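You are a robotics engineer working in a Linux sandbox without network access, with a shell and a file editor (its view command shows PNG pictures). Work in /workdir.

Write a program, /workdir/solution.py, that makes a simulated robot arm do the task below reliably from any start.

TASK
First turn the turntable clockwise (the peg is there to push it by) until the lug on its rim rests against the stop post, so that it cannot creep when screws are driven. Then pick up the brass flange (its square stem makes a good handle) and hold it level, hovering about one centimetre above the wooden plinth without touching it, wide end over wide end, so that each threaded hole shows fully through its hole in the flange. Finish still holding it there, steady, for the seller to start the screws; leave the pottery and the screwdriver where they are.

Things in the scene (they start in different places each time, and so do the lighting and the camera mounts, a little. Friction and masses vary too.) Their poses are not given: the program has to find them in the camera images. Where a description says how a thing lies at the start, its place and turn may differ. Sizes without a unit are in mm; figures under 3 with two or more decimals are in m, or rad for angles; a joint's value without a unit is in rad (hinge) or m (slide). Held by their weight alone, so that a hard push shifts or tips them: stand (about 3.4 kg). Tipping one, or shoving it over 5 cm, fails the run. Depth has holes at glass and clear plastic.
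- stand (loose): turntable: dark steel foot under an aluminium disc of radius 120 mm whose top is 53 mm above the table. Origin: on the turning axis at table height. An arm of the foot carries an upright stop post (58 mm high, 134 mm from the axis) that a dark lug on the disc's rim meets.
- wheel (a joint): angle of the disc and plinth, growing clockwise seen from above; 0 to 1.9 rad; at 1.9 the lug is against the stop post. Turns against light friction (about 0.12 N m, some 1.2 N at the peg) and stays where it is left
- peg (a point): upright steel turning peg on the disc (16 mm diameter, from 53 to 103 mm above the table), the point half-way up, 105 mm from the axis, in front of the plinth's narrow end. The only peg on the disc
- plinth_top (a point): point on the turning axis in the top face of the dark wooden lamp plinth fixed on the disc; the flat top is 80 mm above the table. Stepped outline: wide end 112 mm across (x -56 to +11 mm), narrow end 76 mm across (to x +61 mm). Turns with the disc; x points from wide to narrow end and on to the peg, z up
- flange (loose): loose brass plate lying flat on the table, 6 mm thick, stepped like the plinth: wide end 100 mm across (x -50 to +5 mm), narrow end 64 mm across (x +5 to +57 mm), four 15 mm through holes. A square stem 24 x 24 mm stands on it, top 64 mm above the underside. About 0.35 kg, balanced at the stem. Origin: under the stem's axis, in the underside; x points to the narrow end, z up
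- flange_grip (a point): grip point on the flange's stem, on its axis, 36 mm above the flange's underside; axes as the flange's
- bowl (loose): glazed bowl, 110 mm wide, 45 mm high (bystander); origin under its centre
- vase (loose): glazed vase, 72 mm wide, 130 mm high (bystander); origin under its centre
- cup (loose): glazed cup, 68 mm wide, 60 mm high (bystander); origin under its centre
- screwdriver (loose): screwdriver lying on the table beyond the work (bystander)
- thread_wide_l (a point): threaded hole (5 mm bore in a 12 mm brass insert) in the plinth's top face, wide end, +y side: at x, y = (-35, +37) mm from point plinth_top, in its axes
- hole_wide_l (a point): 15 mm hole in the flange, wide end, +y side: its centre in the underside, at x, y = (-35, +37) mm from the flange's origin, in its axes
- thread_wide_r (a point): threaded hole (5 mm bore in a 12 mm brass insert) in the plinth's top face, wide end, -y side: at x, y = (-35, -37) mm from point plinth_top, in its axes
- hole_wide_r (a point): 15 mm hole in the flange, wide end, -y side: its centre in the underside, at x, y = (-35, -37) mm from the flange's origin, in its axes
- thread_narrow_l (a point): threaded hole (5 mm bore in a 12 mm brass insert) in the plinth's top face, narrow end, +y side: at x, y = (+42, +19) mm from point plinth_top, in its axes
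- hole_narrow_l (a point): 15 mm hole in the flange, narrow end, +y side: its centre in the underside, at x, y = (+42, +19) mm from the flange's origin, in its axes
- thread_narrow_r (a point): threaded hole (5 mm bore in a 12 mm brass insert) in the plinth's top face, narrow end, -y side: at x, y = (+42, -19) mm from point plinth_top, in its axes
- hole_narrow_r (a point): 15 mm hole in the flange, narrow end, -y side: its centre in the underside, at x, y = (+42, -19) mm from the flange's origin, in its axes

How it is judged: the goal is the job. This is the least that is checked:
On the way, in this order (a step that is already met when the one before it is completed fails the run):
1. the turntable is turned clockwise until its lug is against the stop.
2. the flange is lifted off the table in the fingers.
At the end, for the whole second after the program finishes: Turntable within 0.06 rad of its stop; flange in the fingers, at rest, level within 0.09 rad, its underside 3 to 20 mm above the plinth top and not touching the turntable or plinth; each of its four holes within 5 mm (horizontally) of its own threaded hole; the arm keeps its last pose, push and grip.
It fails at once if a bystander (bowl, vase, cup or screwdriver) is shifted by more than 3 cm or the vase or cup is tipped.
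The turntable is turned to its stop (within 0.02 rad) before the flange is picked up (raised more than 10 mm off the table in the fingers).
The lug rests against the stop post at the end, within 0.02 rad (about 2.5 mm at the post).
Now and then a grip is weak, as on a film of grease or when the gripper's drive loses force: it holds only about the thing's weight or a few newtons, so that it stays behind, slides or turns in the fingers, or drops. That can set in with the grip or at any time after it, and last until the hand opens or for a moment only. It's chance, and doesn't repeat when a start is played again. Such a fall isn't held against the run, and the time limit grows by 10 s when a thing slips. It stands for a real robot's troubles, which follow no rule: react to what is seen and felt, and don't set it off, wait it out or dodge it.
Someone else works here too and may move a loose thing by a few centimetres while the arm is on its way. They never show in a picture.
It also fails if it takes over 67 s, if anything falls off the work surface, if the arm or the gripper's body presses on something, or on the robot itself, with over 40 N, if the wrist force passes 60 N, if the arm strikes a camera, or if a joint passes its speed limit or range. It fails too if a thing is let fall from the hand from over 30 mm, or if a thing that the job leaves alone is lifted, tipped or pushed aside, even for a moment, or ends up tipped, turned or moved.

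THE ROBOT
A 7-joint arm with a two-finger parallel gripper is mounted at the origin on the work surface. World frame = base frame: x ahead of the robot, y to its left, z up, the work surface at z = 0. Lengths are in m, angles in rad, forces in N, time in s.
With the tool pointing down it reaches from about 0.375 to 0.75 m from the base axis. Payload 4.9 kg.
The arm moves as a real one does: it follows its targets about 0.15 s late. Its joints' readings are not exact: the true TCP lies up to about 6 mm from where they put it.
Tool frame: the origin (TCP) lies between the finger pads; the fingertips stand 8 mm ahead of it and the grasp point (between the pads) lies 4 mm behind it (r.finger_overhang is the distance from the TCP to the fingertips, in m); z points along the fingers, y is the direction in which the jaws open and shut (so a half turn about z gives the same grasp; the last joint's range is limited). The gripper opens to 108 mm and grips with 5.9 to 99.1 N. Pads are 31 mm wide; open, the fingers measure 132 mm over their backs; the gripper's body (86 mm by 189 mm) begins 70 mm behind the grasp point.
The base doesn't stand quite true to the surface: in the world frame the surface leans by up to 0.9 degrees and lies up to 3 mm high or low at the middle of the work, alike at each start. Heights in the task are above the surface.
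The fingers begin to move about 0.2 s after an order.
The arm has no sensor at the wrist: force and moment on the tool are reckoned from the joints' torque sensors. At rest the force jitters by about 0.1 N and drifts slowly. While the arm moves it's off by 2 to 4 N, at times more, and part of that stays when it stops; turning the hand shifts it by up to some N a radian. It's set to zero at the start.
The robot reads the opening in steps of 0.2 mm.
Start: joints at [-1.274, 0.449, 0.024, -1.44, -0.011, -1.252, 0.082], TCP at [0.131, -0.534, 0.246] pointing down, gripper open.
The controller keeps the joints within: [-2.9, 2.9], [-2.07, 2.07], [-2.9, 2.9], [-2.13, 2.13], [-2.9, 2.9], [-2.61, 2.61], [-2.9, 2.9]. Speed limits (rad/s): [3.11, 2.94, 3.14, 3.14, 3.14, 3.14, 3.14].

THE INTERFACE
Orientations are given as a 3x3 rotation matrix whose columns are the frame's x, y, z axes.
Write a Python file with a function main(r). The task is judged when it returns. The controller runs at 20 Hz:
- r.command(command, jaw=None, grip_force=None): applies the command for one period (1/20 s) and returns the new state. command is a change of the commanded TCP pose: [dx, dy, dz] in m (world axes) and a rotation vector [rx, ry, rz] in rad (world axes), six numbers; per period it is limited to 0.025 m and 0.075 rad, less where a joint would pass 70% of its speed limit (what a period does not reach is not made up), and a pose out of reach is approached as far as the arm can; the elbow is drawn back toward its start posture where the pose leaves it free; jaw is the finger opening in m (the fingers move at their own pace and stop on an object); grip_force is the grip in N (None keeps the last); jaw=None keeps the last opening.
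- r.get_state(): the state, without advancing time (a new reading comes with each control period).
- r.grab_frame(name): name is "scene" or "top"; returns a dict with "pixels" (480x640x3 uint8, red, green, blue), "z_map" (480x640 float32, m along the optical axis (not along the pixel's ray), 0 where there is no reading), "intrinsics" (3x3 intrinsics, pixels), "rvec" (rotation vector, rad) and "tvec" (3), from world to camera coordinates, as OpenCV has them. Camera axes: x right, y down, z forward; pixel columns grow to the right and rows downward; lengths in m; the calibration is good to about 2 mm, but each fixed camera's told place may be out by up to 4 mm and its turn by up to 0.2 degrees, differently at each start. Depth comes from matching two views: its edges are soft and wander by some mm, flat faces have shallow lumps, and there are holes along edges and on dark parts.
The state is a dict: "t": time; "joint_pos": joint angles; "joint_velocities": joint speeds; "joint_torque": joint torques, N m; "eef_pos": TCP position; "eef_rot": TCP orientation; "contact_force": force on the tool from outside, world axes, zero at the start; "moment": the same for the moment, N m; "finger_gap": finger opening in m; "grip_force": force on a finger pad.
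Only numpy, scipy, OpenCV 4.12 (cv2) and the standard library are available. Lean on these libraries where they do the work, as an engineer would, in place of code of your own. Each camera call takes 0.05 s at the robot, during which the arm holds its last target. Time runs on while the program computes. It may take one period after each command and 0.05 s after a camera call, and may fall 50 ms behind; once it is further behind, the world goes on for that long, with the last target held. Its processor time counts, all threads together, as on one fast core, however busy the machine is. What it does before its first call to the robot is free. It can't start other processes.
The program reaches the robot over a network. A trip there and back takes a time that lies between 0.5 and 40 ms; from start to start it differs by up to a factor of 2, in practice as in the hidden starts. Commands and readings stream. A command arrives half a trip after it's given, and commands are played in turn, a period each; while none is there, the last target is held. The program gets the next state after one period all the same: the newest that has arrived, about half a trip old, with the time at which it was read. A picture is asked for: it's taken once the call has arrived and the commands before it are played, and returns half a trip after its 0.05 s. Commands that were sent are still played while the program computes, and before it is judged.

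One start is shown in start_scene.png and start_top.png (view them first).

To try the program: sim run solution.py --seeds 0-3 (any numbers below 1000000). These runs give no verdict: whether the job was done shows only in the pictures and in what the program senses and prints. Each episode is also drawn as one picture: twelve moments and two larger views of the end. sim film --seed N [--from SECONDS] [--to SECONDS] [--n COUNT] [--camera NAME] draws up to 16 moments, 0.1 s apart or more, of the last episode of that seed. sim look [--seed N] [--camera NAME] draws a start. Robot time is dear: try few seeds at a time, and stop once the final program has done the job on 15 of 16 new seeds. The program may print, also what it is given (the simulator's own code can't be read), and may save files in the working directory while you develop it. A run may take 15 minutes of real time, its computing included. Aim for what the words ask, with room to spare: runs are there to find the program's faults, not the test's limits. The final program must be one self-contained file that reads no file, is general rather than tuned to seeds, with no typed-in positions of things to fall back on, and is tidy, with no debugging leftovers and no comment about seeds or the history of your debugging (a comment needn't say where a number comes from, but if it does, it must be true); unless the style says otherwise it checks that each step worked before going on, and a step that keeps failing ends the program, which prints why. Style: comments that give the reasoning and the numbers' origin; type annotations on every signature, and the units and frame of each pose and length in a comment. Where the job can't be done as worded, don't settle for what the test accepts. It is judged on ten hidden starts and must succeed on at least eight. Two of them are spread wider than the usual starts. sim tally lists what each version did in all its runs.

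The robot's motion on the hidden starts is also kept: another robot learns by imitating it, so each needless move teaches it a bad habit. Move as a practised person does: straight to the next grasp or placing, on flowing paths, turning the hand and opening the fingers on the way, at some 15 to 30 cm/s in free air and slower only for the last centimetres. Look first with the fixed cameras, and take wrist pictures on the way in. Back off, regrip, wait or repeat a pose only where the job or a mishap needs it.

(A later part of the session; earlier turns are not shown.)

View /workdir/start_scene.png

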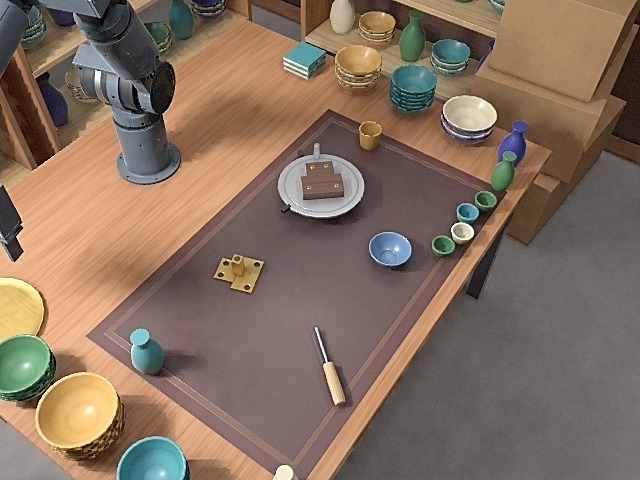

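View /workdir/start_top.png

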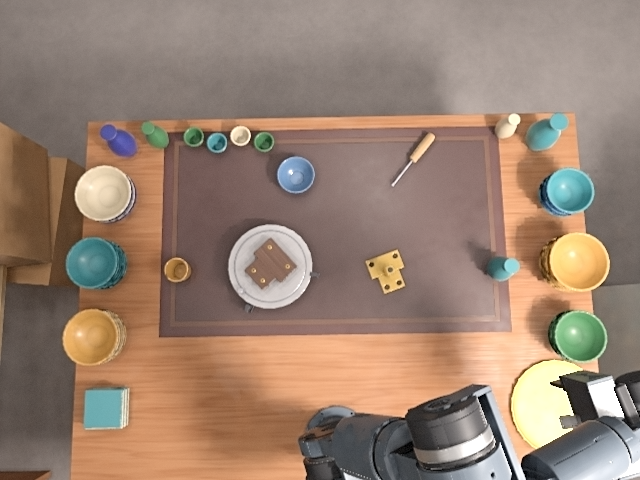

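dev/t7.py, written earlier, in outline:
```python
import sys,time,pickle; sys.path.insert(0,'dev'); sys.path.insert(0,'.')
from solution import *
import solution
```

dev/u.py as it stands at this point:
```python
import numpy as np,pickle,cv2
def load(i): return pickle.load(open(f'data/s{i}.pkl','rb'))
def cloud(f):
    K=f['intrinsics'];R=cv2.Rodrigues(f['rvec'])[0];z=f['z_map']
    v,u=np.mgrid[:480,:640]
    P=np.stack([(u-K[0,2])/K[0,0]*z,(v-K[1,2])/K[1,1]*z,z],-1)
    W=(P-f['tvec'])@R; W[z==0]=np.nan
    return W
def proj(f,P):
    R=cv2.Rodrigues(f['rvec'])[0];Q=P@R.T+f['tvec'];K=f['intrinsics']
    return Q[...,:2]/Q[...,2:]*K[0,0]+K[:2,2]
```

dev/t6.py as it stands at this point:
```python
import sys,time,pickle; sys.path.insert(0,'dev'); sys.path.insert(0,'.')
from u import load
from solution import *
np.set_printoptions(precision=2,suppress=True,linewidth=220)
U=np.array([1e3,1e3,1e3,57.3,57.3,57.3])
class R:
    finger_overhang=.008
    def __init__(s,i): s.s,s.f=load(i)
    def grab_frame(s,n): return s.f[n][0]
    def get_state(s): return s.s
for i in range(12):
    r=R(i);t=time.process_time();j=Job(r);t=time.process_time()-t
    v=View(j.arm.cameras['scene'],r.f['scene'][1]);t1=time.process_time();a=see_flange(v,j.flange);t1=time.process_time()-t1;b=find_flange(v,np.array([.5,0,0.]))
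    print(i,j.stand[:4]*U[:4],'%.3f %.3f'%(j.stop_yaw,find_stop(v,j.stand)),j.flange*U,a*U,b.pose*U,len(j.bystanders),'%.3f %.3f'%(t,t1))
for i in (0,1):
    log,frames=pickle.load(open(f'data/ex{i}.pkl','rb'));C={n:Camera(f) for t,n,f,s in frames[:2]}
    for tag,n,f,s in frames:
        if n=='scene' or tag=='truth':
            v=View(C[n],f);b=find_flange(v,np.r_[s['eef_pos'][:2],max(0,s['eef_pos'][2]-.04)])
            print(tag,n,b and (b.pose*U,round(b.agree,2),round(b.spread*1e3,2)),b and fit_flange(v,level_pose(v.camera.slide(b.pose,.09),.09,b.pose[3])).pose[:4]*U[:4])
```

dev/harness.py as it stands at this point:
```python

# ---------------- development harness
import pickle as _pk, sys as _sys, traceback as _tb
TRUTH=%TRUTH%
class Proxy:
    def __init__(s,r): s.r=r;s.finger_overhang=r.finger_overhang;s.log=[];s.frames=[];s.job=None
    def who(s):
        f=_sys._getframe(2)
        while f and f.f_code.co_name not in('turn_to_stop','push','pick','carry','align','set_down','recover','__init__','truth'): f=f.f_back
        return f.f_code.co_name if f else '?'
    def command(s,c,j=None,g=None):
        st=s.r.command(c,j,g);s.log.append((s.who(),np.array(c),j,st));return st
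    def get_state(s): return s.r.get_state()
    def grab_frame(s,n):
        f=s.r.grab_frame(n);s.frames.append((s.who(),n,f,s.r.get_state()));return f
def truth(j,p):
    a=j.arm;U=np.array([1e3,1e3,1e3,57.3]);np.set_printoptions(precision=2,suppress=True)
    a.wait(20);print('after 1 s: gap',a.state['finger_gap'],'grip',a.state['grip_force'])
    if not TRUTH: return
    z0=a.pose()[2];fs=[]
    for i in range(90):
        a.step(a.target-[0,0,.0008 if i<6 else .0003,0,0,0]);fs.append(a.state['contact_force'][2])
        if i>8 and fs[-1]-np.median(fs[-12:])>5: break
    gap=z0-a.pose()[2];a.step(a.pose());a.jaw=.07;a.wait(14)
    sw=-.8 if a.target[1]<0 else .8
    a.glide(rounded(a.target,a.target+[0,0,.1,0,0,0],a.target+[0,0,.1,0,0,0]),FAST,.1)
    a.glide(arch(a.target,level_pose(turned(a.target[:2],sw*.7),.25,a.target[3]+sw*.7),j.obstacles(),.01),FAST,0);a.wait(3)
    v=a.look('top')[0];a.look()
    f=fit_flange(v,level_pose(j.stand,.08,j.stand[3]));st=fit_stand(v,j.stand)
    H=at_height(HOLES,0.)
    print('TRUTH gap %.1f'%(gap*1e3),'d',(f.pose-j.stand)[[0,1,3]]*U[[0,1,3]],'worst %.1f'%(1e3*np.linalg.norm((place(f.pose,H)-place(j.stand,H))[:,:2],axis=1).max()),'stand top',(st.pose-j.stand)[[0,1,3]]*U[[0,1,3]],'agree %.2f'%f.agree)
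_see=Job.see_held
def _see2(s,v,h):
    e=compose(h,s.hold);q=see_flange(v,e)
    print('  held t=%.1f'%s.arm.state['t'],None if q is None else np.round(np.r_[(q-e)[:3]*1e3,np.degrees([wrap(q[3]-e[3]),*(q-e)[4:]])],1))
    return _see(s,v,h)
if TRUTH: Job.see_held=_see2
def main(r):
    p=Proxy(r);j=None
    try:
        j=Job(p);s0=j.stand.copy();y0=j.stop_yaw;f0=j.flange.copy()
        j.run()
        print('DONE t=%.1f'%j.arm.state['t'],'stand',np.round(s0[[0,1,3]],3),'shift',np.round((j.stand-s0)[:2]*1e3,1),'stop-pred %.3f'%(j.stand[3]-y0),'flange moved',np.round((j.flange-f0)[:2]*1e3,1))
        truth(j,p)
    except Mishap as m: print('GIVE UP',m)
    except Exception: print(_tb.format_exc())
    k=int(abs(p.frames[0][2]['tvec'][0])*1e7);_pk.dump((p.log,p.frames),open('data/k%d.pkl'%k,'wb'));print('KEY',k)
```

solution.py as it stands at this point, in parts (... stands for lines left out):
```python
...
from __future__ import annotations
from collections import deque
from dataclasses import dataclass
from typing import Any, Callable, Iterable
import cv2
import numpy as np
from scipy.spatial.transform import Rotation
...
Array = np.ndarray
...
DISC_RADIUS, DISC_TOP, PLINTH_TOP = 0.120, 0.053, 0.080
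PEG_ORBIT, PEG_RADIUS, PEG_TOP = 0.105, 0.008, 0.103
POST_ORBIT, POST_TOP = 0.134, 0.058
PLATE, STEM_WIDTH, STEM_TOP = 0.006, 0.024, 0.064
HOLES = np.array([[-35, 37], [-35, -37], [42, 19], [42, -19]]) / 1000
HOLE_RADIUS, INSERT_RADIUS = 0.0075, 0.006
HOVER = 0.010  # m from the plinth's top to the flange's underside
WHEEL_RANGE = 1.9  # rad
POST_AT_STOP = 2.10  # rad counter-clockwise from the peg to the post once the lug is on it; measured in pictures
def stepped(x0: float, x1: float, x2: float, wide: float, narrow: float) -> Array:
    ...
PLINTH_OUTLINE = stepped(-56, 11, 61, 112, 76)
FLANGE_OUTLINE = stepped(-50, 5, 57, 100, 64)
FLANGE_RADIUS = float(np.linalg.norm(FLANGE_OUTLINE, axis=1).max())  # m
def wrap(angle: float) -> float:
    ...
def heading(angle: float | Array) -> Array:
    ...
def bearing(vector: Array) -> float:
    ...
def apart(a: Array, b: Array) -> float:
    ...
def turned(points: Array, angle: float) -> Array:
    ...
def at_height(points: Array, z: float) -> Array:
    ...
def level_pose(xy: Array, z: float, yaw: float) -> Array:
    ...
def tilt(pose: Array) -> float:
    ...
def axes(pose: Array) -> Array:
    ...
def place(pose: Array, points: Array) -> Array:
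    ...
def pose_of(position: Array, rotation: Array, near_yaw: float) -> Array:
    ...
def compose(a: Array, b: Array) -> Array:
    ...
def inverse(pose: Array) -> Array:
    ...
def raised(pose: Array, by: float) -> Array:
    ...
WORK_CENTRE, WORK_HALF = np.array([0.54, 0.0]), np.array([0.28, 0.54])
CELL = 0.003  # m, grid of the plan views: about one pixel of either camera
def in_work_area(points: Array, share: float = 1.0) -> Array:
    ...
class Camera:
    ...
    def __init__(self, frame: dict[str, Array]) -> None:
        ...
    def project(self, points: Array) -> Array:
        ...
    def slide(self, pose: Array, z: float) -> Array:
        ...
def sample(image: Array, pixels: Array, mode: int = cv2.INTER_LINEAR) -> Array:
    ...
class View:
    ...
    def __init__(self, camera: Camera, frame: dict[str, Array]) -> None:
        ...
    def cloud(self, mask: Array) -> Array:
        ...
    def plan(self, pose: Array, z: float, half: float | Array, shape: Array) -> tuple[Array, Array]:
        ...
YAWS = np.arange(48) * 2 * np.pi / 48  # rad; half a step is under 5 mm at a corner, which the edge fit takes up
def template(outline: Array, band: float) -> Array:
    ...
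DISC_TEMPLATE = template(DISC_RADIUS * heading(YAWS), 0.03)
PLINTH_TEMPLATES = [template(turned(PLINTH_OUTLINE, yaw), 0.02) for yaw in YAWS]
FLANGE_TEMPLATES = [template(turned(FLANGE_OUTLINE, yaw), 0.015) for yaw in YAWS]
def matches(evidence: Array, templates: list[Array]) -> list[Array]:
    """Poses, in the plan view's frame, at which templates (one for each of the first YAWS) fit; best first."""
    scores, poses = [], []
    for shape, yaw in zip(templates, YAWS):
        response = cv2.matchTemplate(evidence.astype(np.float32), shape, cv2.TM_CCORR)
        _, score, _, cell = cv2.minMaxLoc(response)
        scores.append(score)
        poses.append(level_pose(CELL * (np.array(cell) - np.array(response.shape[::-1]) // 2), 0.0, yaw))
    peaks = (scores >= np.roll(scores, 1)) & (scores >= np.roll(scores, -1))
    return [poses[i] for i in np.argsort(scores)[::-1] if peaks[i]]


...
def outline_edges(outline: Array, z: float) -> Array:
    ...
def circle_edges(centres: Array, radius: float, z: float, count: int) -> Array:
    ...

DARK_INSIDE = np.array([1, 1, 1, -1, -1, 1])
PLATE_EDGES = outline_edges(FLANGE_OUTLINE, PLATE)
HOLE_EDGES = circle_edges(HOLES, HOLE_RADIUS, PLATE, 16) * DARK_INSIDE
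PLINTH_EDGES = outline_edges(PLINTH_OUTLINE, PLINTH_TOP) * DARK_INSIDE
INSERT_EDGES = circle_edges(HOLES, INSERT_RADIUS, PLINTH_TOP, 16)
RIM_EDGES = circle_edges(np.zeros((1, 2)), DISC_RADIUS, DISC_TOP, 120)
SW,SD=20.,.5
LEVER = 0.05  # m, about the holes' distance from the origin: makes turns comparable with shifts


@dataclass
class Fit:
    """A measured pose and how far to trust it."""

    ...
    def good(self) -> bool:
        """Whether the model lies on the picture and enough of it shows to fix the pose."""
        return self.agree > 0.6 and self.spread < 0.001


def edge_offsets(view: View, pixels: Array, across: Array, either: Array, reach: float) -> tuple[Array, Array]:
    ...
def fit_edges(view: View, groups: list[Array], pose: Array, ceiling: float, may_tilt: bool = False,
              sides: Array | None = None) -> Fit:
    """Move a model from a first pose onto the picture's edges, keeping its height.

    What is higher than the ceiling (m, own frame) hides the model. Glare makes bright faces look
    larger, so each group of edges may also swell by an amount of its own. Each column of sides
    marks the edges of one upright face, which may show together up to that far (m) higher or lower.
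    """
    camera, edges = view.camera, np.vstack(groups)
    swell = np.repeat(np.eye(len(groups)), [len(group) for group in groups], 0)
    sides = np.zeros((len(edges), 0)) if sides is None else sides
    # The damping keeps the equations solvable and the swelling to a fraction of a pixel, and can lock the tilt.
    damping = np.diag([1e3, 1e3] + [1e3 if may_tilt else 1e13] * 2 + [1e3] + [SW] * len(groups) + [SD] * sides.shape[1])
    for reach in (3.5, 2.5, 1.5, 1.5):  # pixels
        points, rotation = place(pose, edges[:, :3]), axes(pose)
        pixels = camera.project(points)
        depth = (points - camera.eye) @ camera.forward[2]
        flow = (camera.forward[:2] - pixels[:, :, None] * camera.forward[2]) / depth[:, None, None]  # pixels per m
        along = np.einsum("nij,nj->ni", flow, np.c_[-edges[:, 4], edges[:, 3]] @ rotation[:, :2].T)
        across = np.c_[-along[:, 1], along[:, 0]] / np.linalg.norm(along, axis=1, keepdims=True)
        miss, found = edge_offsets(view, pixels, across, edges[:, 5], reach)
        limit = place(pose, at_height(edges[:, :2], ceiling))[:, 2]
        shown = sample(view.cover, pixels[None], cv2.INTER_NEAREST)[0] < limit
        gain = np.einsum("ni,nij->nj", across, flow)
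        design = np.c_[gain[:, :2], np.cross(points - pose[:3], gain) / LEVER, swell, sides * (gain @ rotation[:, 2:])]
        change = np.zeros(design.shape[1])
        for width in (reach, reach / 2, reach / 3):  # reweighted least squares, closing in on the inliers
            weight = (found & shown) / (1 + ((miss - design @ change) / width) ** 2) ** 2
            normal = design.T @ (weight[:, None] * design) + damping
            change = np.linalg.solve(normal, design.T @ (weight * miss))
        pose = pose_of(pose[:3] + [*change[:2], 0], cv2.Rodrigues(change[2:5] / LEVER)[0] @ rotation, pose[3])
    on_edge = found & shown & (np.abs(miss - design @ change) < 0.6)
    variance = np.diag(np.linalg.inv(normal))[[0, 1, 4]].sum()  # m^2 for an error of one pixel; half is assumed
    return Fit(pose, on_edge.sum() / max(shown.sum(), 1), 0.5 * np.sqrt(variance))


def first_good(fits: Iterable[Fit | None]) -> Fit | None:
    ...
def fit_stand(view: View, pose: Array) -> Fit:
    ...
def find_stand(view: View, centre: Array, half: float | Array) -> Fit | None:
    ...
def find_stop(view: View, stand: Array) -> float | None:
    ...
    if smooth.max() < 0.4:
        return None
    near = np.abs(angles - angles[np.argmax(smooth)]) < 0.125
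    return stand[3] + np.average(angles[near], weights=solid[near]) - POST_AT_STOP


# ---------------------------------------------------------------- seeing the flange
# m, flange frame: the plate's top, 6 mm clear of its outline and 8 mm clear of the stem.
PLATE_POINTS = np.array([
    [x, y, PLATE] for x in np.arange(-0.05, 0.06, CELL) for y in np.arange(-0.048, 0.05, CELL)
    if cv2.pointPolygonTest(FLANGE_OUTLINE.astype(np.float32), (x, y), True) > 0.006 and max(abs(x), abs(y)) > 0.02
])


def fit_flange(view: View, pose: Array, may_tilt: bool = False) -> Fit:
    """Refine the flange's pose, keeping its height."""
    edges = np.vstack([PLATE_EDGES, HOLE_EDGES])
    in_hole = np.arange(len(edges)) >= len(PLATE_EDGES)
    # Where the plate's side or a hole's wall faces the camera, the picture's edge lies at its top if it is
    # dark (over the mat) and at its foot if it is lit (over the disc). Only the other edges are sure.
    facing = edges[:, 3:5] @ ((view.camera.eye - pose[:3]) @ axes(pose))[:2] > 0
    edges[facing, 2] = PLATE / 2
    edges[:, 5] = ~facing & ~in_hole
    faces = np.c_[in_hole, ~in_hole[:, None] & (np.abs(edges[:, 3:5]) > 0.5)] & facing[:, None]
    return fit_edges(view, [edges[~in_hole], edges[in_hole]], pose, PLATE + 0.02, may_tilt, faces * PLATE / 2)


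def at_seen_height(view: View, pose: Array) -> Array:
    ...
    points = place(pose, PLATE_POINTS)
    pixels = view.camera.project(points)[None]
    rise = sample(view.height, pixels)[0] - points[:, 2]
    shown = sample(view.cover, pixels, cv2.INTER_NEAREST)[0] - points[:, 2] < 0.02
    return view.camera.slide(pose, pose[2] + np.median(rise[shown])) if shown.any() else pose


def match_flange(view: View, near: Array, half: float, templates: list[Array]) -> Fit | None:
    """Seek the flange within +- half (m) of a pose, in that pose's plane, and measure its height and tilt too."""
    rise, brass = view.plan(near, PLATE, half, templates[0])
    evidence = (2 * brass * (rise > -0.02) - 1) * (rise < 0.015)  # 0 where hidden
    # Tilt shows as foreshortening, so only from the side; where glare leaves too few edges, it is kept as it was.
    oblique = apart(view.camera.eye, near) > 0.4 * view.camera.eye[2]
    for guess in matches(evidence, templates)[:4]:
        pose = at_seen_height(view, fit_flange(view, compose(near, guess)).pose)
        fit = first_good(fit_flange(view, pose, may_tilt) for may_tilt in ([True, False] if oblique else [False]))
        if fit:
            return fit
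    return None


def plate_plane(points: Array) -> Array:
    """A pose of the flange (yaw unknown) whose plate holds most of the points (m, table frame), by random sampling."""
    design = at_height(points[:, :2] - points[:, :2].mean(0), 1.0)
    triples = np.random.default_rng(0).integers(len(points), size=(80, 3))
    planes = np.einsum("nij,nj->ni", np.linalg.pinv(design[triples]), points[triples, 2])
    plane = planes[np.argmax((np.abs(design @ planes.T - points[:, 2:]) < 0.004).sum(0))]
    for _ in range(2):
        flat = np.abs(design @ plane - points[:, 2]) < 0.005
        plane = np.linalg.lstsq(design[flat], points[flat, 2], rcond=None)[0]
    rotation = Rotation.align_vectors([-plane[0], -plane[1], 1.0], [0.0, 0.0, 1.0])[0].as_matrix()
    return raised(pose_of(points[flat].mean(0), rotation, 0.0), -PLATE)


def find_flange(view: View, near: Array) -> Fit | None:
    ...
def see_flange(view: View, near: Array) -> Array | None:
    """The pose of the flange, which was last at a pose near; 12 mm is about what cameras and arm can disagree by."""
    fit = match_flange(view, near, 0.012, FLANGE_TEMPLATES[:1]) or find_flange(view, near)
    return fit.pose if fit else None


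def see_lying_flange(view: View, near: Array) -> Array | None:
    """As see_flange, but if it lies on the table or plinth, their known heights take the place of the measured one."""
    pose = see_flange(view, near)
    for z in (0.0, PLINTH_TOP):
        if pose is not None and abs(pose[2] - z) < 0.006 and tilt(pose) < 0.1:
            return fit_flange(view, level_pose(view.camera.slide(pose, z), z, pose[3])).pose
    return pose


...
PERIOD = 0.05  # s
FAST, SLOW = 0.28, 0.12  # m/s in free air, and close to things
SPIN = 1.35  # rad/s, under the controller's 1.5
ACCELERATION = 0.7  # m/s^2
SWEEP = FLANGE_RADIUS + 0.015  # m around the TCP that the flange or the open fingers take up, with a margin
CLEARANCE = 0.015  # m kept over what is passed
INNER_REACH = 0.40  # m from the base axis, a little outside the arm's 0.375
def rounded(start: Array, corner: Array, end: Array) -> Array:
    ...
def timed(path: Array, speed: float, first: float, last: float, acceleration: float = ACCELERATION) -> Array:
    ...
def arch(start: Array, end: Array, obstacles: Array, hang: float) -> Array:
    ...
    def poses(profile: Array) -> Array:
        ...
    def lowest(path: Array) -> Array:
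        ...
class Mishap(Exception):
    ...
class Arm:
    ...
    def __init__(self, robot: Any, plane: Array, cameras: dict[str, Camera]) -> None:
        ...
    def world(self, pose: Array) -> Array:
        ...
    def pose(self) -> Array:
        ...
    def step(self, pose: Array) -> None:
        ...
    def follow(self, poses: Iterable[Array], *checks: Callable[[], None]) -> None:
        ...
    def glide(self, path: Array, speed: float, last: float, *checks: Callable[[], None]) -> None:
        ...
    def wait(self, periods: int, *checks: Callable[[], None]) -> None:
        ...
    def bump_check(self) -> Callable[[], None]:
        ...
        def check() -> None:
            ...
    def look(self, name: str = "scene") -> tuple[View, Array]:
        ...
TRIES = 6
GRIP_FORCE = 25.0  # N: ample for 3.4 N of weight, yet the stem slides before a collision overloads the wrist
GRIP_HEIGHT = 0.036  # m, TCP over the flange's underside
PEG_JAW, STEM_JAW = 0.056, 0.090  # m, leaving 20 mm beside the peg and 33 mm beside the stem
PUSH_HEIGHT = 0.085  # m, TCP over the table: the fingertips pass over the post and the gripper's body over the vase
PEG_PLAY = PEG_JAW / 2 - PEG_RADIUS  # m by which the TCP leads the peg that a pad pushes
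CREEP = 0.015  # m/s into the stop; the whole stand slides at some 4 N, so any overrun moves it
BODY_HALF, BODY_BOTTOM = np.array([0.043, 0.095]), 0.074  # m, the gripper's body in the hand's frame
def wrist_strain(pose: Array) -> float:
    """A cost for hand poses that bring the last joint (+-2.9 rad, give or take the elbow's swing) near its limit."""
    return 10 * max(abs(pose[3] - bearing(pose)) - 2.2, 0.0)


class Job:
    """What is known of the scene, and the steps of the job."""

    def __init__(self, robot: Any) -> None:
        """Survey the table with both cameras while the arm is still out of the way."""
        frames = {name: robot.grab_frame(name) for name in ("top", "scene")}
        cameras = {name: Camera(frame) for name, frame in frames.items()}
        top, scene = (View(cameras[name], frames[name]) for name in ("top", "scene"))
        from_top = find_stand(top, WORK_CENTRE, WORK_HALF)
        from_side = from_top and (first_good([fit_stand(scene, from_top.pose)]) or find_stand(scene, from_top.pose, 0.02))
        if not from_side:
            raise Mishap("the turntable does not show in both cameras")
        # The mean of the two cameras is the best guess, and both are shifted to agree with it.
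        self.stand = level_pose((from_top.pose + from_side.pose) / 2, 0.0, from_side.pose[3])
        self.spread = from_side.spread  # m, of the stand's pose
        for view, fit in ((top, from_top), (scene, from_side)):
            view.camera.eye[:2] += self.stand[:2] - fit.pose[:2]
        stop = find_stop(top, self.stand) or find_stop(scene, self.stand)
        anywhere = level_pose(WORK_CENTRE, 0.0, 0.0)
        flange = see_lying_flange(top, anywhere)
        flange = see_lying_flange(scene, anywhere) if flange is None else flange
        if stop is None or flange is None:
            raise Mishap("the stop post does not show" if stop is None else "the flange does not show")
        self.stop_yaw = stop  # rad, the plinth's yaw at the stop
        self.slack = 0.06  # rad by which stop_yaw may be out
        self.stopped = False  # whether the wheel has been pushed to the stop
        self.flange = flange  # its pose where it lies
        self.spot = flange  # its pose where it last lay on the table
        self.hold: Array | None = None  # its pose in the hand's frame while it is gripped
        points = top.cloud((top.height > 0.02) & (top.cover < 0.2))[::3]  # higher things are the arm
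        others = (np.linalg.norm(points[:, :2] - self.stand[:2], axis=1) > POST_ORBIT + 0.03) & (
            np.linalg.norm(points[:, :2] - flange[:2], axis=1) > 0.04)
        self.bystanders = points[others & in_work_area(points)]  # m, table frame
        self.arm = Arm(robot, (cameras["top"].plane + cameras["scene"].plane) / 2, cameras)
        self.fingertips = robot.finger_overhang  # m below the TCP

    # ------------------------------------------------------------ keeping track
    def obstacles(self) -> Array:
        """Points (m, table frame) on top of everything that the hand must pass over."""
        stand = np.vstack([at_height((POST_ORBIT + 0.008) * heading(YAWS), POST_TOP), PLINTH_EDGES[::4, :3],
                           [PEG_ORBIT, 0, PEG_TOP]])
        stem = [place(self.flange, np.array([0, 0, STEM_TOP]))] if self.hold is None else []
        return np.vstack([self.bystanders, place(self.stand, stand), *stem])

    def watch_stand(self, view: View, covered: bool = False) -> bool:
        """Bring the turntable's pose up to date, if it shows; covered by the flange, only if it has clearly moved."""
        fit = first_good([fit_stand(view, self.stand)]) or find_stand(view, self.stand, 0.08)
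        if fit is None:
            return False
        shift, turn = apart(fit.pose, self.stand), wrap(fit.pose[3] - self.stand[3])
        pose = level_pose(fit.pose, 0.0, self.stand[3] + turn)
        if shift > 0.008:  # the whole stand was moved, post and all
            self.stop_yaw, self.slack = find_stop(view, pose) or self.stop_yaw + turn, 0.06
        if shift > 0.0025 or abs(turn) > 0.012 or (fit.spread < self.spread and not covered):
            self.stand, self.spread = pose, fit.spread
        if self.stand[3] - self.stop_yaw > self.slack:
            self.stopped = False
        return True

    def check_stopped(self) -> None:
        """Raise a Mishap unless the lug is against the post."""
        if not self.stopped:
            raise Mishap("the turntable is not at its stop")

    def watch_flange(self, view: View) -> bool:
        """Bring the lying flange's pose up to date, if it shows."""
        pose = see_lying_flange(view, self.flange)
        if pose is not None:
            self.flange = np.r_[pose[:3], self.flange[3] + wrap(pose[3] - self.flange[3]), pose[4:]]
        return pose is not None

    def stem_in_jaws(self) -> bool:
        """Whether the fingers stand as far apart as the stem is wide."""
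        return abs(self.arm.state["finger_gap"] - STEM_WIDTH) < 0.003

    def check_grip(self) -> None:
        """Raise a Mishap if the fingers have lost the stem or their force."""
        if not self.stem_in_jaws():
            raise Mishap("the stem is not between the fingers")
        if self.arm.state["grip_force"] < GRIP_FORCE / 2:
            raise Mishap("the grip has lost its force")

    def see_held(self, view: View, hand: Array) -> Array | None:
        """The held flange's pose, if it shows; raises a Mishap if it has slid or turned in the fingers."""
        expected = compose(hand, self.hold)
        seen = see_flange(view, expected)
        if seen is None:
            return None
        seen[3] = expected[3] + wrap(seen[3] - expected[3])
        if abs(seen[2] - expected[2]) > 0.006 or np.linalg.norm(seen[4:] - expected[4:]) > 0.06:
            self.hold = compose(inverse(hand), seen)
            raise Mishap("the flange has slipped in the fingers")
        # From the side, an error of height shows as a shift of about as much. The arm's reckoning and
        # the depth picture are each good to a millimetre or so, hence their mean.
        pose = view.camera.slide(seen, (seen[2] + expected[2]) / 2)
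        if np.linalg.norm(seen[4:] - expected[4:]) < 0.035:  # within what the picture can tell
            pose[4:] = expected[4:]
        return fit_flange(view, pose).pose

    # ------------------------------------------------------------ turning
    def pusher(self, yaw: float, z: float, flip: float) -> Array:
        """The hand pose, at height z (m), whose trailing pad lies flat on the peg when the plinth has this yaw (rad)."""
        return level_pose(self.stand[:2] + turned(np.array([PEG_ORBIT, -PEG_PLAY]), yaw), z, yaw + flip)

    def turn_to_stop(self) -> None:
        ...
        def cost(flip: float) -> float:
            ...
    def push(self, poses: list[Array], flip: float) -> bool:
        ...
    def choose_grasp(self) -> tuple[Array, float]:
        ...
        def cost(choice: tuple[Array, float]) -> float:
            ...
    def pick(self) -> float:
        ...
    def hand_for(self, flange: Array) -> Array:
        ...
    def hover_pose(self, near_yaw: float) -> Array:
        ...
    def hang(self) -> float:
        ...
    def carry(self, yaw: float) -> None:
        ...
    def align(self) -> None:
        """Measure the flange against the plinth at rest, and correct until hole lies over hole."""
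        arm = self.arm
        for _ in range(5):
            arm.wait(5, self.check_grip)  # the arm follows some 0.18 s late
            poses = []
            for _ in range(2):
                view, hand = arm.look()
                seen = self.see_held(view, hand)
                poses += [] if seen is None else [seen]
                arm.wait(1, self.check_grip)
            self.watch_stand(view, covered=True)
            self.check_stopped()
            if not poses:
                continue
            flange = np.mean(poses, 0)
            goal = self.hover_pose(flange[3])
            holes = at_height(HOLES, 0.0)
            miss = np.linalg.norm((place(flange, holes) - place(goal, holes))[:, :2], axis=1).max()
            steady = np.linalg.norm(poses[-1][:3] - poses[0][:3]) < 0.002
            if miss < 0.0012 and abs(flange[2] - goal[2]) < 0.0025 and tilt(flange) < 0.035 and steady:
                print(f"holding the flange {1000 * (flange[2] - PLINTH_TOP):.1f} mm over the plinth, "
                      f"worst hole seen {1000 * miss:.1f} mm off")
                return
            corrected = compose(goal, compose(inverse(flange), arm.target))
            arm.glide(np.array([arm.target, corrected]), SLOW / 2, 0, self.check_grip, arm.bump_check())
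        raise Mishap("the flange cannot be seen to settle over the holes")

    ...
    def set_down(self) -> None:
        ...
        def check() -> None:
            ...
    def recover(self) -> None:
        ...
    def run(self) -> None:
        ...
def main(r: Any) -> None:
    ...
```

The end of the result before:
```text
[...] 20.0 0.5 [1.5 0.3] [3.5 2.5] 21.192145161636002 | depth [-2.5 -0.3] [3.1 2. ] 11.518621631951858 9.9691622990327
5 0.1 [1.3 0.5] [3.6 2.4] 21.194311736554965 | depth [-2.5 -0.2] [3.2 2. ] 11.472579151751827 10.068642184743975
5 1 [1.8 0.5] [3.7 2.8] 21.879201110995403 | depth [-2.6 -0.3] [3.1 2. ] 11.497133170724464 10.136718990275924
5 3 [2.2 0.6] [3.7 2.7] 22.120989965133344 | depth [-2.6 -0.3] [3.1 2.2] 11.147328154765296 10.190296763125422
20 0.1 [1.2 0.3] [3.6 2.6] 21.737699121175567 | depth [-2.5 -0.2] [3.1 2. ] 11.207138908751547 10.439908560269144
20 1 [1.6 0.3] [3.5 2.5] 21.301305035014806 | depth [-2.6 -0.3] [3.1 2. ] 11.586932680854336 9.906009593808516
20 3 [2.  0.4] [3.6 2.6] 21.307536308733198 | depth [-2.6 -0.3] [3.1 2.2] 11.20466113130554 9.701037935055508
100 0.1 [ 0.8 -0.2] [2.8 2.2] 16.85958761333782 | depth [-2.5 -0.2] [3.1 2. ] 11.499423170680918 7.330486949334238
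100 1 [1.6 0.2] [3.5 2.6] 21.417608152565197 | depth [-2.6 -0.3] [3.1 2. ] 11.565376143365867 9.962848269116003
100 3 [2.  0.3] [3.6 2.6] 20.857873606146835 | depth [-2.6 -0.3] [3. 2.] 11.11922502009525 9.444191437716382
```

```bash
cd /workdir; cat > dev/t9.py <<'E'
from t7 import *
from u import load
D=[]
for nm in ['r2','r3','r4','r5','ex0','ex1']:
    log,frames=pickle.load(open(f'data/{nm}.pkl','rb'));C={n:Camera(f) for t,n,f,s in frames[:2]};pl=(C['top'].plane+C['scene'].plane)/2
    seen=0
    for tag,n,f,s in frames:
        if n!='scene' or tag not in('__init__','start','align','hover','final','carry','gate3'): continue
        v=View(C[n],f)
        if tag in('__init__','start'): g=find_flange(v,np.array([.5,0,0])).pose;D.append((nm,'table',v,g,0.));continue
        if tag=='carry':
            seen+=1
            if seen!=2: continue
        near=level_pose(s['eef_pos'],s['eef_pos'][2]-.038,0)
        rise,brass=v.plan(near,PLATE,.02,FLANGE_TEMPLATES[0]);g=compose(near,matches((2*brass*(rise>-.02)-1)*(rise<.015),FLANGE_TEMPLATES)[0])
        z=s['eef_pos'][2]-pl@[*s['eef_pos'][:2],1]-.036
        if tag in('carry','gate3'): z=.125
        else: z={'ex0':.090,'ex1':.0885,'r5':.0896}.get(nm,.09)
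        D.append((nm,'gate' if tag in('carry','gate3') else 'hover',v,fit_flange(v,g).pose,z))
for mo,mh,ms in((.006,0,.02),(.006,.012,.02),(.009,.014,.018),(.011,.016,.016)):
    solution.PLATE_POINTS=np.array([[x,y,PLATE] for x in np.arange(-.05,.06,.002) for y in np.arange(-.048,.05,.002) if cv2.pointPolygonTest(FLANGE_OUTLINE.astype('f4'),(x,y),True)>mo and max(abs(x),abs(y))>ms and np.linalg.norm(HOLES-[x,y],axis=1).min()>mh])
    print(mo,mh,len(solution.PLATE_POINTS))
    for k in('table','gate','hover'): print('  ',k,np.array([(at_seen_height(v,g)[2]-z)*1e3 for nm,t,v,g,z in D if t==k]))
E
python3 dev/t9.py
```

```text
0.006 0 1294
   table [-2.3 -4.  -0.7 -4.7 -0.9 -3.1]
   gate [  6.5   5.2   3.6   3.  -19.5 -22.8]
   hover [-2.2 -3.5 -3.8 -1.9 -2.1 -0.9 -1.9 -1.7 -1.   1.6 -1.1 -1.7 -0.7  0.7 -0.5 -1.3 -0.9 -1.1 -0.8 -2.7 -2.1 -0.9 -2.6 -1.6 -1.3 -1.2]
0.006 0.012 922
   table [-1.9 -3.8 -0.3 -4.7 -0.8 -2.4]
   gate [  8.2   6.4   5.2   3.8 -18.2 -21.8]
   hover [-1.2 -2.4 -1.1 -0.9 -1.2 -0.  -1.  -0.2  0.5  2.7 -0.1 -0.7  0.4  1.1  0.1 -0.3 -0.3 -0.2  0.1 -2.  -1.2 -0.1 -1.8 -0.8 -0.6 -0.1]
0.009 0.014 718
   table [-1.5 -3.7 -0.1 -4.6 -0.8 -1.9]
   gate [  9.2   6.8   5.7   4.2 -17.7 -21.5]
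   hover [-0.6 -1.5 -0.1 -0.7 -0.8  0.3 -0.9  0.2  0.9  3.   0.  -0.3  1.   1.3  0.4 -0.  -0.   0.   0.3 -1.8 -1.1  0.1 -1.5 -0.6 -0.4  0.4]
0.011 0.016 636
   table [-1.3 -3.5  0.  -4.6 -0.9 -1.3]
   gate [  9.6   7.    5.9   4.4 -17.5 -21.1]
   hover [ 0.1 -1.1  0.2 -0.6 -0.4  0.6 -0.7  0.3  1.3  3.1  0.1  0.   1.   1.4  0.5 -0.1 -0.1  0.1  0.2 -1.7 -1.   0.1 -1.3 -0.6 -0.2  0.6]
```

```bash
cd /workdir; python3 - <<'E'
s=open('solution.py').read()
def rep(a,b):
    global s
    assert s.count(a)>=1,a
    s=s.replace(a,b)
def between(a,b,new):
    global s
    i=s.index(a);j=s.index(b,i);s=s[:i]+new+s[j:]
rep("SW,SD=20.,.5\n","")
rep('''    damping = np.diag([1e3, 1e3] + [1e3 if may_tilt else 1e13] * 2 + [1e3] + [SW] * len(groups) + [SD] * sides.shape[1])
''','''    damping = np.diag([1e3, 1e3, *[1e3 if may_tilt else 1e13] * 2, 1e3, *[40] * len(groups), *[0.3] * sides.shape[1]])
''')
between("# m, flange frame: the plate's top","def fit_flange",'''def well_inside(x: float, y: float) -> bool:
    """Whether a point (m, flange frame) is far enough from outline, holes and stem for soft depth edges to miss it."""
    return (cv2.pointPolygonTest(FLANGE_OUTLINE.astype(np.float32), (x, y), True) > 0.009
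            and np.linalg.norm(HOLES - [x, y], axis=1).min() > HOLE_RADIUS + 0.007
            and max(abs(x), abs(y)) > STEM_WIDTH / 2 + 0.006)


PLATE_POINTS = np.array([[x, y, PLATE] for x in np.arange(-0.05, 0.06, 0.002) for y in np.arange(-0.05, 0.05, 0.002)
                         if well_inside(x, y)])  # m, flange frame


''')
between("def match_flange","def plate_plane",'''def match_flange(view: View, near: Array, half: float, templates: list[Array]) -> Fit | None:
    """Seek the flange within +- half (m) of a pose, in that pose's plane, and measure its height too."""
    rise, brass = view.plan(near, PLATE, half, templates[0])
    evidence = (2 * brass * (rise > -0.02) - 1) * (rise < 0.015)  # 0 where hidden
    # A clear tilt is refined by its foreshortening, which shows only from the side.
    may_tilt = tilt(near) > 0.1 and apart(view.camera.eye, near) > 0.4 * view.camera.eye[2]
    fits = (fit_flange(view, compose(near, guess)) for guess in matches(evidence, templates)[:4])
    return first_good(fit_flange(view, at_seen_height(view, fit.pose), may_tilt) for fit in fits)


''')
rep('''    rotation = Rotation.align_vectors(''','''    if np.hypot(plane[0], plane[1]) < 0.12:  # what the depth picture's lumps make of a level plate
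        return level_pose(points[flat].mean(0), np.median(points[flat, 2]) - PLATE, 0.0)
    rotation = Rotation.align_vectors(''')
rep('''near; 12 mm is about what cameras and arm can disagree by."""
    fit = match_flange(view, near, 0.012,''','''near, give or take the 2 cm that camera and arm may differ by."""
    fit = match_flange(view, near, 0.021,''')
rep("abs(pose[2] - z) < 0.006 and tilt(pose) < 0.1:","abs(pose[2] - z) < 0.009 and tilt(pose) < 0.1:")
rep("self.agree > 0.6 and self.spread < 0.001","self.agree > 0.5 and self.spread < 0.0012")
between("        if abs(seen[2] - expected[2]) > 0.006","    # ------------------------------------------------------------ turning",'''        if abs(seen[2] - expected[2]) > 0.006 or np.linalg.norm(seen[4:] - expected[4:]) > 0.1:
            raise Mishap("the flange has slipped in the fingers")
        # From the side, an error of height shows as a shift of about as much. The arm's reckoning and
        # the depth picture are each good to a millimetre or so, hence their mean.
        return view.camera.slide(seen, (seen[2] + expected[2]) / 2)

''')
between("            poses = []\n","            corrected = ",'''            poses, tilts = [], []
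            for _ in range(2):
                view, hand = arm.look()
                seen = self.see_held(view, hand)
                if seen is not None:
                    poses.append(seen)
                    tilts.append(tilt(fit_flange(view, seen, may_tilt=True).pose))
                arm.wait(1, self.check_grip)
            self.watch_stand(view, covered=True)
            self.check_stopped()
            if not poses:
                continue
            flange = np.mean(poses, 0)
            goal = self.hover_pose(flange[3])
            holes = at_height(HOLES, 0.0)
            miss = np.linalg.norm((place(flange, holes) - place(goal, holes))[:, :2], axis=1).max()
            steady = np.linalg.norm(poses[-1][:3] - poses[0][:3]) < 0.002
            if miss < 0.0015 and abs(flange[2] - goal[2]) < 0.0025 and steady:
                # Only with the plinth squarely behind it do the flange's edges tell its tilt, to about 0.035 rad.
                if min(tilts) > 0.065:
                    raise Mishap("the flange has turned in the fingers")
                print(f"holding the flange {1000 * (flange[2] - PLINTH_TOP):.1f} mm over the plinth, "
                      f"worst hole seen {1000 * miss:.1f} mm off")
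                return
''')
open('solution.py','w').write(s)
s=open('dev/harness.py').read()
rep("_pk.dump((p.log,p.frames)","_pk.dump((p.log,p.frames[:28])")
rep("np.degrees([wrap(q[3]-e[3]),*(q-e)[4:]])],1))","np.degrees([wrap(q[3]-e[3]),*fit_flange(v,q,True).pose[4:]])],1),None if q is None else '%.2f'%fit_flange(v,q).agree)")
open('dev/harness.py','w').write(s)
E
cat > dev/t10.py <<'E'
from t7 import *
for var in (0,1):
  if var:
    src=open('solution.py').read().replace("edges[:, 5] = ~facing & ~in_hole","edges[:, 5] = ~facing");exec(src,solution.__dict__)
  A=[]
  for nm,tag,v,f,s in held(['r2','r3','r4','r5','ex0','ex1']):
    b=solution.find_flange(v,np.r_[s['eef_pos'][:2],s['eef_pos'][2]-.038])
    if b is None: print(nm,tag,None);continue
    t=solution.fit_flange(v,b.pose,True)
    zt={'ex0':.090,'ex1':.0885,'r5':.0896}.get(nm,.09)
    print(nm,tag,b.pose*U,'%.2f %.2f'%(b.agree,b.spread*1e3),t.pose[4:]*57.3,v.camera.slide(b.pose,zt)[:2]*1e3)
E
python3 dev/t10.py; python3 dev/t6.py | head -12 | cut -c1-150
```

```text
r2 carry [501.3 155.2 134.3  21.1   0.   -0. ] 0.72 0.75 [2.3 1.2] [475.6 191.8]
r2 align [499.3 154.3  89.3  21.5   0.   -0. ] 0.85 0.68 [ 0.5 -2.3] [499.6 153.7]
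r2 carry [500.5 157.9  97.4  21.7   0.   -0. ] 0.83 0.67 [ 1.6 -1.2] [496.4 163.8]
r2 carry [498.9 161.5  97.4  22.1   0.   -0. ] 0.74 0.72 [ 2.5 -0.5] [494.8 167.4]
r2 carry [499.9 160.4  98.8  22.1   0.   -0. ] 0.77 0.74 [ 2.8 -0.9] [495.  167.5]
r2 carry [496.9 169.  115.7  18.   16.4   5.7] 0.79 1.01 [16.3  5.5] [482.2 190.2]
r2 align [497.6 158.7  88.3  20.8   0.   -0. ] 0.88 0.67 [ 1.3 -1.7] [498.5 157.4]
r2 carry [498.7 164.4  99.8  17.6   8.3   0.2] 0.70 1.10 [9.7 0.3] [493.1 172.4]
r2 carry [498.7 162.7  96.1  21.5   0.   -0. ] 0.75 0.72 [ 2.5 -0.8] [495.3 167.6]
r3 carry [ 573.3 -187.6  131.9   42.9    0.     0. ] 0.59 0.61 [2.1 1. ] [ 551.7 -164.6]
r3 carry [ 567.6 -201.9   98.3   46.7    0.    -0. ] 0.54 0.67 [ 4.4 -1.9] [ 563.4 -197.6]
r3 carry [ 572.1 -205.    99.7   45.     0.    -0. ] 0.62 0.56 [ 1.9 -0.4] [ 567.2 -199.9]
r3 carry [ 572.4 -204.9  115.4   45.9    0.     0. ] 0.58 0.60 [2.  2.3] [ 559.5 -191.6]
r3 align [ 576.3 -198.9   88.7   43.9    1.6   -0. ] 0.75 0.61 [ 1.2 -0. ] [ 577.  -199.6]
r3 carry [ 572.6 -203.8   98.4   44.5    0.    -0. ] 0.71 0.51 [ 1.4 -0.3] [ 568.3 -199.4]
r3 carry [ 571.3 -203.7   98.7   45.2    0.    -0. ] 0.63 0.56 [ 2.6 -0.7] [ 566.9 -199.2]
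r3 carry [ 570.3 -201.7   96.7   44.9    3.8   -0.1] 0.64 0.69 [2.8 1.3] [ 566.9 -198.2]
r4 carry None
r4 align [561.8 202.6  89.3  20.4   0.   -0. ] 0.85 0.60 [ 0.5 -0.6] [562.2 202. ]
r4 carry [557.7 188.7  99.8  20.7   0.   -0. ] 0.81 0.65 [1.  0.6] [552.7 196.7]
r4 carry [551.5 203.5  97.2  21.5   0.    0. ] 0.73 0.71 [2.1 2. ] [547.8 209.5]
r4 carry [550.4 202.5  96.5  22.2   0.   -0. ] 0.75 0.67 [0.9 0.8] [546.9 208. ]
r4 carry [550.8 201.3  97.7  22.9   0.    0. ] 0.72 0.70 [1.1 0.9] [546.8 207.7]
r4 carry [550.1 201.7  97.4  24.2   0.    0. ] 0.72 0.67 [0.3 1.3] [546.2 207.9]
r5 carry [ 413.9 -217.5  129.2   27.4    0.     0. ] 0.66 0.71 [16.5 12.7] [ 388.4 -196.7]
r5 align [ 427.3 -221.1   90.8   29.7   -0.5    1.2] 0.87 0.96 [-0.5  1.2] [ 426.6 -220.5]
r5 align [ 427.  -220.7   89.8   29.2   -0.     0. ] 0.84 0.61 [-0.6  0.5] [ 426.8 -220.6]
r5 align [ 425.9 -218.8   88.7   29.2   -0.     0. ] 0.83 0.59 [-0.5  1.4] [ 426.5 -219.3]
r5 align [ 425.9 -219.1   89.7   29.2   -0.     0. ] 0.85 0.57 [-0.8  0.6] [ 425.8 -219.1]
r5 align [ 425.6 -219.8   90.6   30.    -0.    -0. ] 0.95 0.52 [-0.7 -1.1] [ 425.  -219.3]
r5 align [ 426.9 -220.7   92.6   30.2   -0.    -0. ] 0.90 0.55 [-1.1 -0.7] [ 425.1 -219.2]
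r5 align [ 425.5 -218.5   89.6   29.5   -0.    -0. ] 0.88 0.59 [-1.8 -0.1] [ 425.5 -218.5]
r5 align [ 425.2 -218.9   89.3   29.7   -0.    -0. ] 0.89 0.58 [-1.2 -0.8] [ 425.4 -219. ]
ex0 gate3 [546.9  97.2 107.3   8.6  -0.   -0. ] 0.71 0.70 [-1.6 -0.7] [538.2 110.3]
ex0 hover [548.6  94.5  92.3   7.6  -0.4  -1.7] 0.89 0.92 [-0.2 -1.7] [547.5  96.2]
ex0 hover [551.3 100.6  91.3   8.   -0.   -0. ] 0.86 0.64 [-1. -2.] [550.7 101.5]
ex0 hover [550.2 100.1  90.3   7.7  -0.   -0. ] 0.88 0.62 [-1.1 -1.5] [550.1 100.4]
ex0 final [550.6 100.6  89.9   7.7  -0.   -0. ] 0.91 0.62 [-0.5 -1. ] [550.6 100.5]
ex0 final [550.5 100.5  89.9   7.9  -0.   -0. ] 0.90 0.63 [-0.9 -1.2] [550.5 100.5]
ex0 final [550.6 100.4  90.    7.8  -0.   -0. ] 0.91 0.63 [-0.5 -1.4] [550.6 100.5]
ex0 final [551.6  99.1  91.3   7.2  -1.   -1.6] 0.90 0.89 [-0.9 -1.7] [550.9 100. ]
ex1 gate3 [538.6 -66.5 103.6  53.2   0.    0. ] 0.79 0.68 [2.9 5.8] [530.7 -56.6]
ex1 hover [539.1 -67.7  86.7  53.4   0.   -0. ] 0.79 0.59 [-0.1 -4.8] [540.1 -68.9]
ex1 hover [544.2 -67.5  87.4  53.6   0.   -0. ] 0.90 0.54 [0.5 0. ] [544.8 -68.2]
ex1 hover [544.  -69.1  88.6  53.3   0.   -0. ] 0.92 0.55 [0.4 0.2] [543.9 -69. ]
ex1 final [543.6 -67.9  87.   53.5   0.    0. ] 0.93 0.53 [0.5 0.4] [544.4 -68.9]
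ex1 final [544.  -68.5  87.9  53.5   0.    0. ] 0.93 0.54 [0.5 0.3] [544.3 -68.9]
ex1 final [544.  -68.5  88.1  53.5   0.    0. ] 0.92 0.54 [0.5 0.3] [544.2 -68.8]
ex1 final [544.5 -69.2  88.9  53.5   0.    0. ] 0.92 0.53 [0.4 0.3] [544.3 -69. ]
r2 carry [501.6 154.6 134.2  21.2   0.   -0. ] 0.72 0.78 [2.7 1.1] [476.  191.1]
r2 align [499.3 154.2  89.3  21.5   0.   -0. ] 0.85 0.68 [ 0.8 -2.2] [499.6 153.6]
r2 carry [500.5 157.9  97.4  21.8   0.   -0. ] 0.83 0.67 [ 1.6 -1.2] [496.3 163.9]
r2 carry [499.  161.5  97.4  22.1   0.   -0. ] 0.74 0.73 [ 2.4 -0.5] [494.8 167.4]
r2 carry [499.7 160.6  98.8  22.2   0.   -0. ] 0.76 0.73 [ 1.8 -1.3] [494.8 167.7]
r2 carry [496.7 169.2 115.4  18.   16.4   5.5] 0.79 1.01 [16.6  5.6] [482.2 190.1]
r2 align [497.6 158.7  88.3  20.8   0.   -0. ] 0.88 0.66 [ 1.4 -1.5] [498.5 157.4]
r2 carry [498.5 164.9  99.8  17.4   9.1   0.3] 0.72 1.06 [10.4  0.4] [493.  172.8]
r2 carry [498.7 162.8  96.1  21.5   0.   -0. ] 0.74 0.72 [ 2.6 -0.8] [495.3 167.7]
r3 carry [ 573.1 -187.4  131.9   43.1    0.     0. ] 0.58 0.61 [2.4 1.4] [ 551.4 -164.4]
r3 carry [ 566.8 -201.    98.3   46.     0.     0. ] 0.62 0.60 [4.9 1.2] [ 562.6 -196.6]
r3 carry [ 572.  -204.8   99.7   45.1    0.    -0. ] 0.62 0.56 [2.7 0.9] [ 567.1 -199.8]
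r3 carry [ 572.2 -204.6  115.4   45.8    0.     0. ] 0.63 0.53 [1.7 1.8] [ 559.2 -191.2]
r3 align [ 576.3 -198.8   88.6   44.     1.7    0.1] 0.74 0.61 [1.3 0.3] [ 577.  -199.6]
r3 carry [ 572.5 -203.7   98.4   44.5    0.    -0. ] 0.72 0.52 [1.8 0.4] [ 568.3 -199.3]
r3 carry [ 571.1 -203.5   98.7   45.2    0.    -0. ] 0.60 0.59 [3.9 1.8] [ 566.7 -199. ]
r3 carry [ 569.2 -201.2   96.8   45.5    3.7    1.8] 0.65 0.73 [3.6 2.9] [ 565.8 -197.6]
r4 carry None
r4 align [562.  202.5  89.4  20.4   0.   -0. ] 0.84 0.61 [ 0.6 -0.5] [562.3 202. ]
r4 carry [557.8 188.6  99.8  20.6   0.   -0. ] 0.82 0.66 [1.1 0.7] [552.7 196.7]
r4 carry [551.5 203.5  97.2  21.5   0.    0. ] 0.73 0.70 [2.  2.1] [547.8 209.5]
r4 carry [550.3 202.5  96.5  22.2   0.   -0. ] 0.77 0.66 [1.1 0.6] [546.9 208. ]
r4 carry [550.8 201.5  97.6  22.9   0.    0. ] 0.76 0.68 [1.3 1. ] [546.8 207.8]
r4 carry [550.2 201.8  97.4  24.2   0.    0. ] 0.74 0.66 [0.5 1.1] [546.4 208. ]
r5 carry [ 413.8 -218.3  129.2   27.8   -0.     0. ] 0.63 0.69 [16.5 12.9] [ 388.4 -197.4]
r5 align [ 427.4 -221.1   90.9   29.7   -0.4    1.3] 0.89 0.96 [-0.6  1.2] [ 426.6 -220.5]
r5 align [ 427.  -220.8   89.8   29.2   -0.     0. ] 0.84 0.61 [-0.6  0.5] [ 426.8 -220.7]
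r5 align [ 425.9 -218.8   88.7   29.2   -0.     0. ] 0.83 0.59 [-0.3  1.1] [ 426.5 -219.2]
r5 align [ 425.9 -219.2   89.7   29.3   -0.     0. ] 0.84 0.58 [-0.8  0.9] [ 425.9 -219.1]
r5 align [ 425.6 -219.8   90.6   30.1   -0.    -0. ] 0.94 0.52 [-0.8 -1. ] [ 425.  -219.3]
r5 align [ 427.  -220.8   92.6   30.2   -0.    -0. ] 0.90 0.54 [-1.  -0.8] [ 425.1 -219.2]
r5 align [ 425.6 -218.5   89.6   29.5   -0.    -0. ] 0.87 0.58 [-1.8 -0.1] [ 425.6 -218.6]
r5 align [ 425.3 -218.9   89.3   29.7   -0.    -0. ] 0.89 0.58 [-1.3 -0.8] [ 425.4 -219.1]
ex0 gate3 [547.   97.1 107.3   8.6  -0.   -0. ] 0.71 0.71 [-3.8 -1.1] [538.2 110.2]
ex0 hover [548.6  94.6  92.3   7.6  -0.4  -1.7] 0.89 0.92 [-0.3 -1.6] [547.4  96.3]
ex0 hover [551.3 100.6  91.3   8.   -0.   -0. ] 0.88 0.64 [-1.  -1.9] [550.7 101.5]
ex0 hover [550.3 100.1  90.3   7.6  -0.   -0. ] 0.89 0.62 [-1.2 -1.5] [550.1 100.3]
ex0 final [550.5 100.6  89.9   7.8  -0.   -0. ] 0.91 0.62 [-0.6 -1.1] [550.6 100.5]
ex0 final [550.5 100.5  89.9   7.9  -0.   -0. ] 0.89 0.63 [-0.8 -1.3] [550.6 100.5]
ex0 final [550.6 100.4  90.    7.8  -0.   -0. ] 0.90 0.63 [-0.4 -1.4] [550.6 100.5]
ex0 final [551.6  99.   91.3   7.2  -1.   -1.7] 0.90 0.89 [-1.  -1.6] [551. 100.]
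ex1 gate3 [538.9 -66.6 103.6  53.2   0.    0. ] 0.81 0.64 [3.  5.6] [530.9 -56.7]
ex1 hover [539.1 -67.8  86.7  53.4   0.   -0. ] 0.79 0.58 [-0.  -4.4] [540.1 -69. ]
ex1 hover [544.2 -67.5  87.4  53.6   0.   -0. ] 0.90 0.54 [0.5 0.1] [544.8 -68.2]
ex1 hover [544.  -69.2  88.6  53.3   0.   -0. ] 0.92 0.55 [0.4 0.2] [543.9 -69.1]
ex1 final [543.6 -67.9  87.   53.5   0.    0. ] 0.93 0.53 [0.5 0.4] [544.4 -68.9]
ex1 final [544.  -68.5  87.9  53.5   0.    0. ] 0.92 0.54 [0.5 0.3] [544.3 -68.9]
ex1 final [544.  -68.6  88.1  53.5   0.    0. ] 0.93 0.54 [0.6 0.4] [544.2 -68.8]
ex1 final [544.5 -69.2  88.9  53.5   0.    0. ] 0.92 0.54 [0.5 0.3] [544.3 -68.9]
0 [551.34 105.29   0.    98.97] 0.328 0.315 [ 522.1  -218.9     0.    119.17    0.      0.  ] [ 519.92 -218.75   -2.67  119.14   -0.      0.  ] [ 519.
1 [541.4  -65.09   0.   122.2 ] 1.070 1.074 [443.59 227.14   0.   111.15  -0.    -0.  ] [442.57 227.93  -2.08 111.04  -0.    -0.  ] [442.57 227.95  -2
2 [499.69 156.72   0.    71.61] 0.383 0.405 [586.61 -57.83   0.    17.1   -0.     0.  ] [585.21 -55.86  -1.08  17.08  -0.     0.  ] [585.2  -55.88  -1
3 [ 582.03 -196.51    0.    113.48] 0.757 0.767 [614.02  77.1    0.     8.08  -0.     0.  ] [611.88  78.86  -1.98   8.21  -0.     0.  ] [611.86  78.9 
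4 [562.49 206.84   0.    95.76] 0.383 0.391 [ 555.42 -219.22    0.    122.34    0.      0.  ] [ 557.34 -216.88   -0.46  122.8    -0.     -0.  ] [ 557.
5 [ 424.25 -217.56    0.     83.61] 0.506 0.543 [437.06 185.42   0.   296.69   0.    -0.  ] [433.3  184.02  -2.61 296.6   -0.    -0.  ] [433.28 184.03
6 [526.33 162.5    0.   106.41] 0.618 0.596 [ 531.36 -173.81    0.    130.1     0.      0.  ] [ 530.12 -172.26   -2.45  130.     -0.     -0.  ] [ 530.
7 [ 558.42 -209.57    0.    100.99] 0.476 0.490 [473.24  68.16   0.   299.95   0.    -0.  ] [471.81  71.47  -1.92 299.83   0.     0.  ] [471.73  71.57
8 [516.66 250.34   0.   146.12] 0.957 0.948 [ 522.02 -267.42    0.    301.09    0.      0.  ] [ 522.2  -268.54   -0.41  301.02    0.      0.  ] [ 522.
9 [ 445.6  -223.38    0.    103.66] 0.906 0.924 [550.87 217.56   0.   331.59  -0.     0.  ] [550.99 215.83   1.87 331.68  -0.    -0.  ] [551.01 215.8 
10 [510.44 116.56   0.   108.74] 0.413 0.416 [ 464.66 -278.68    0.    282.78    0.      0.  ] [ 465.72 -279.22    0.33  282.83   -0.      0.  ] [ 465
11 [487.88  78.23   0.    87.86] 0.335 0.327 [ 444.68 -226.18    0.     96.06    0.      0.  ] [ 443.63 -225.73   -1.37   96.21    0.     -0.  ] [ 443
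```

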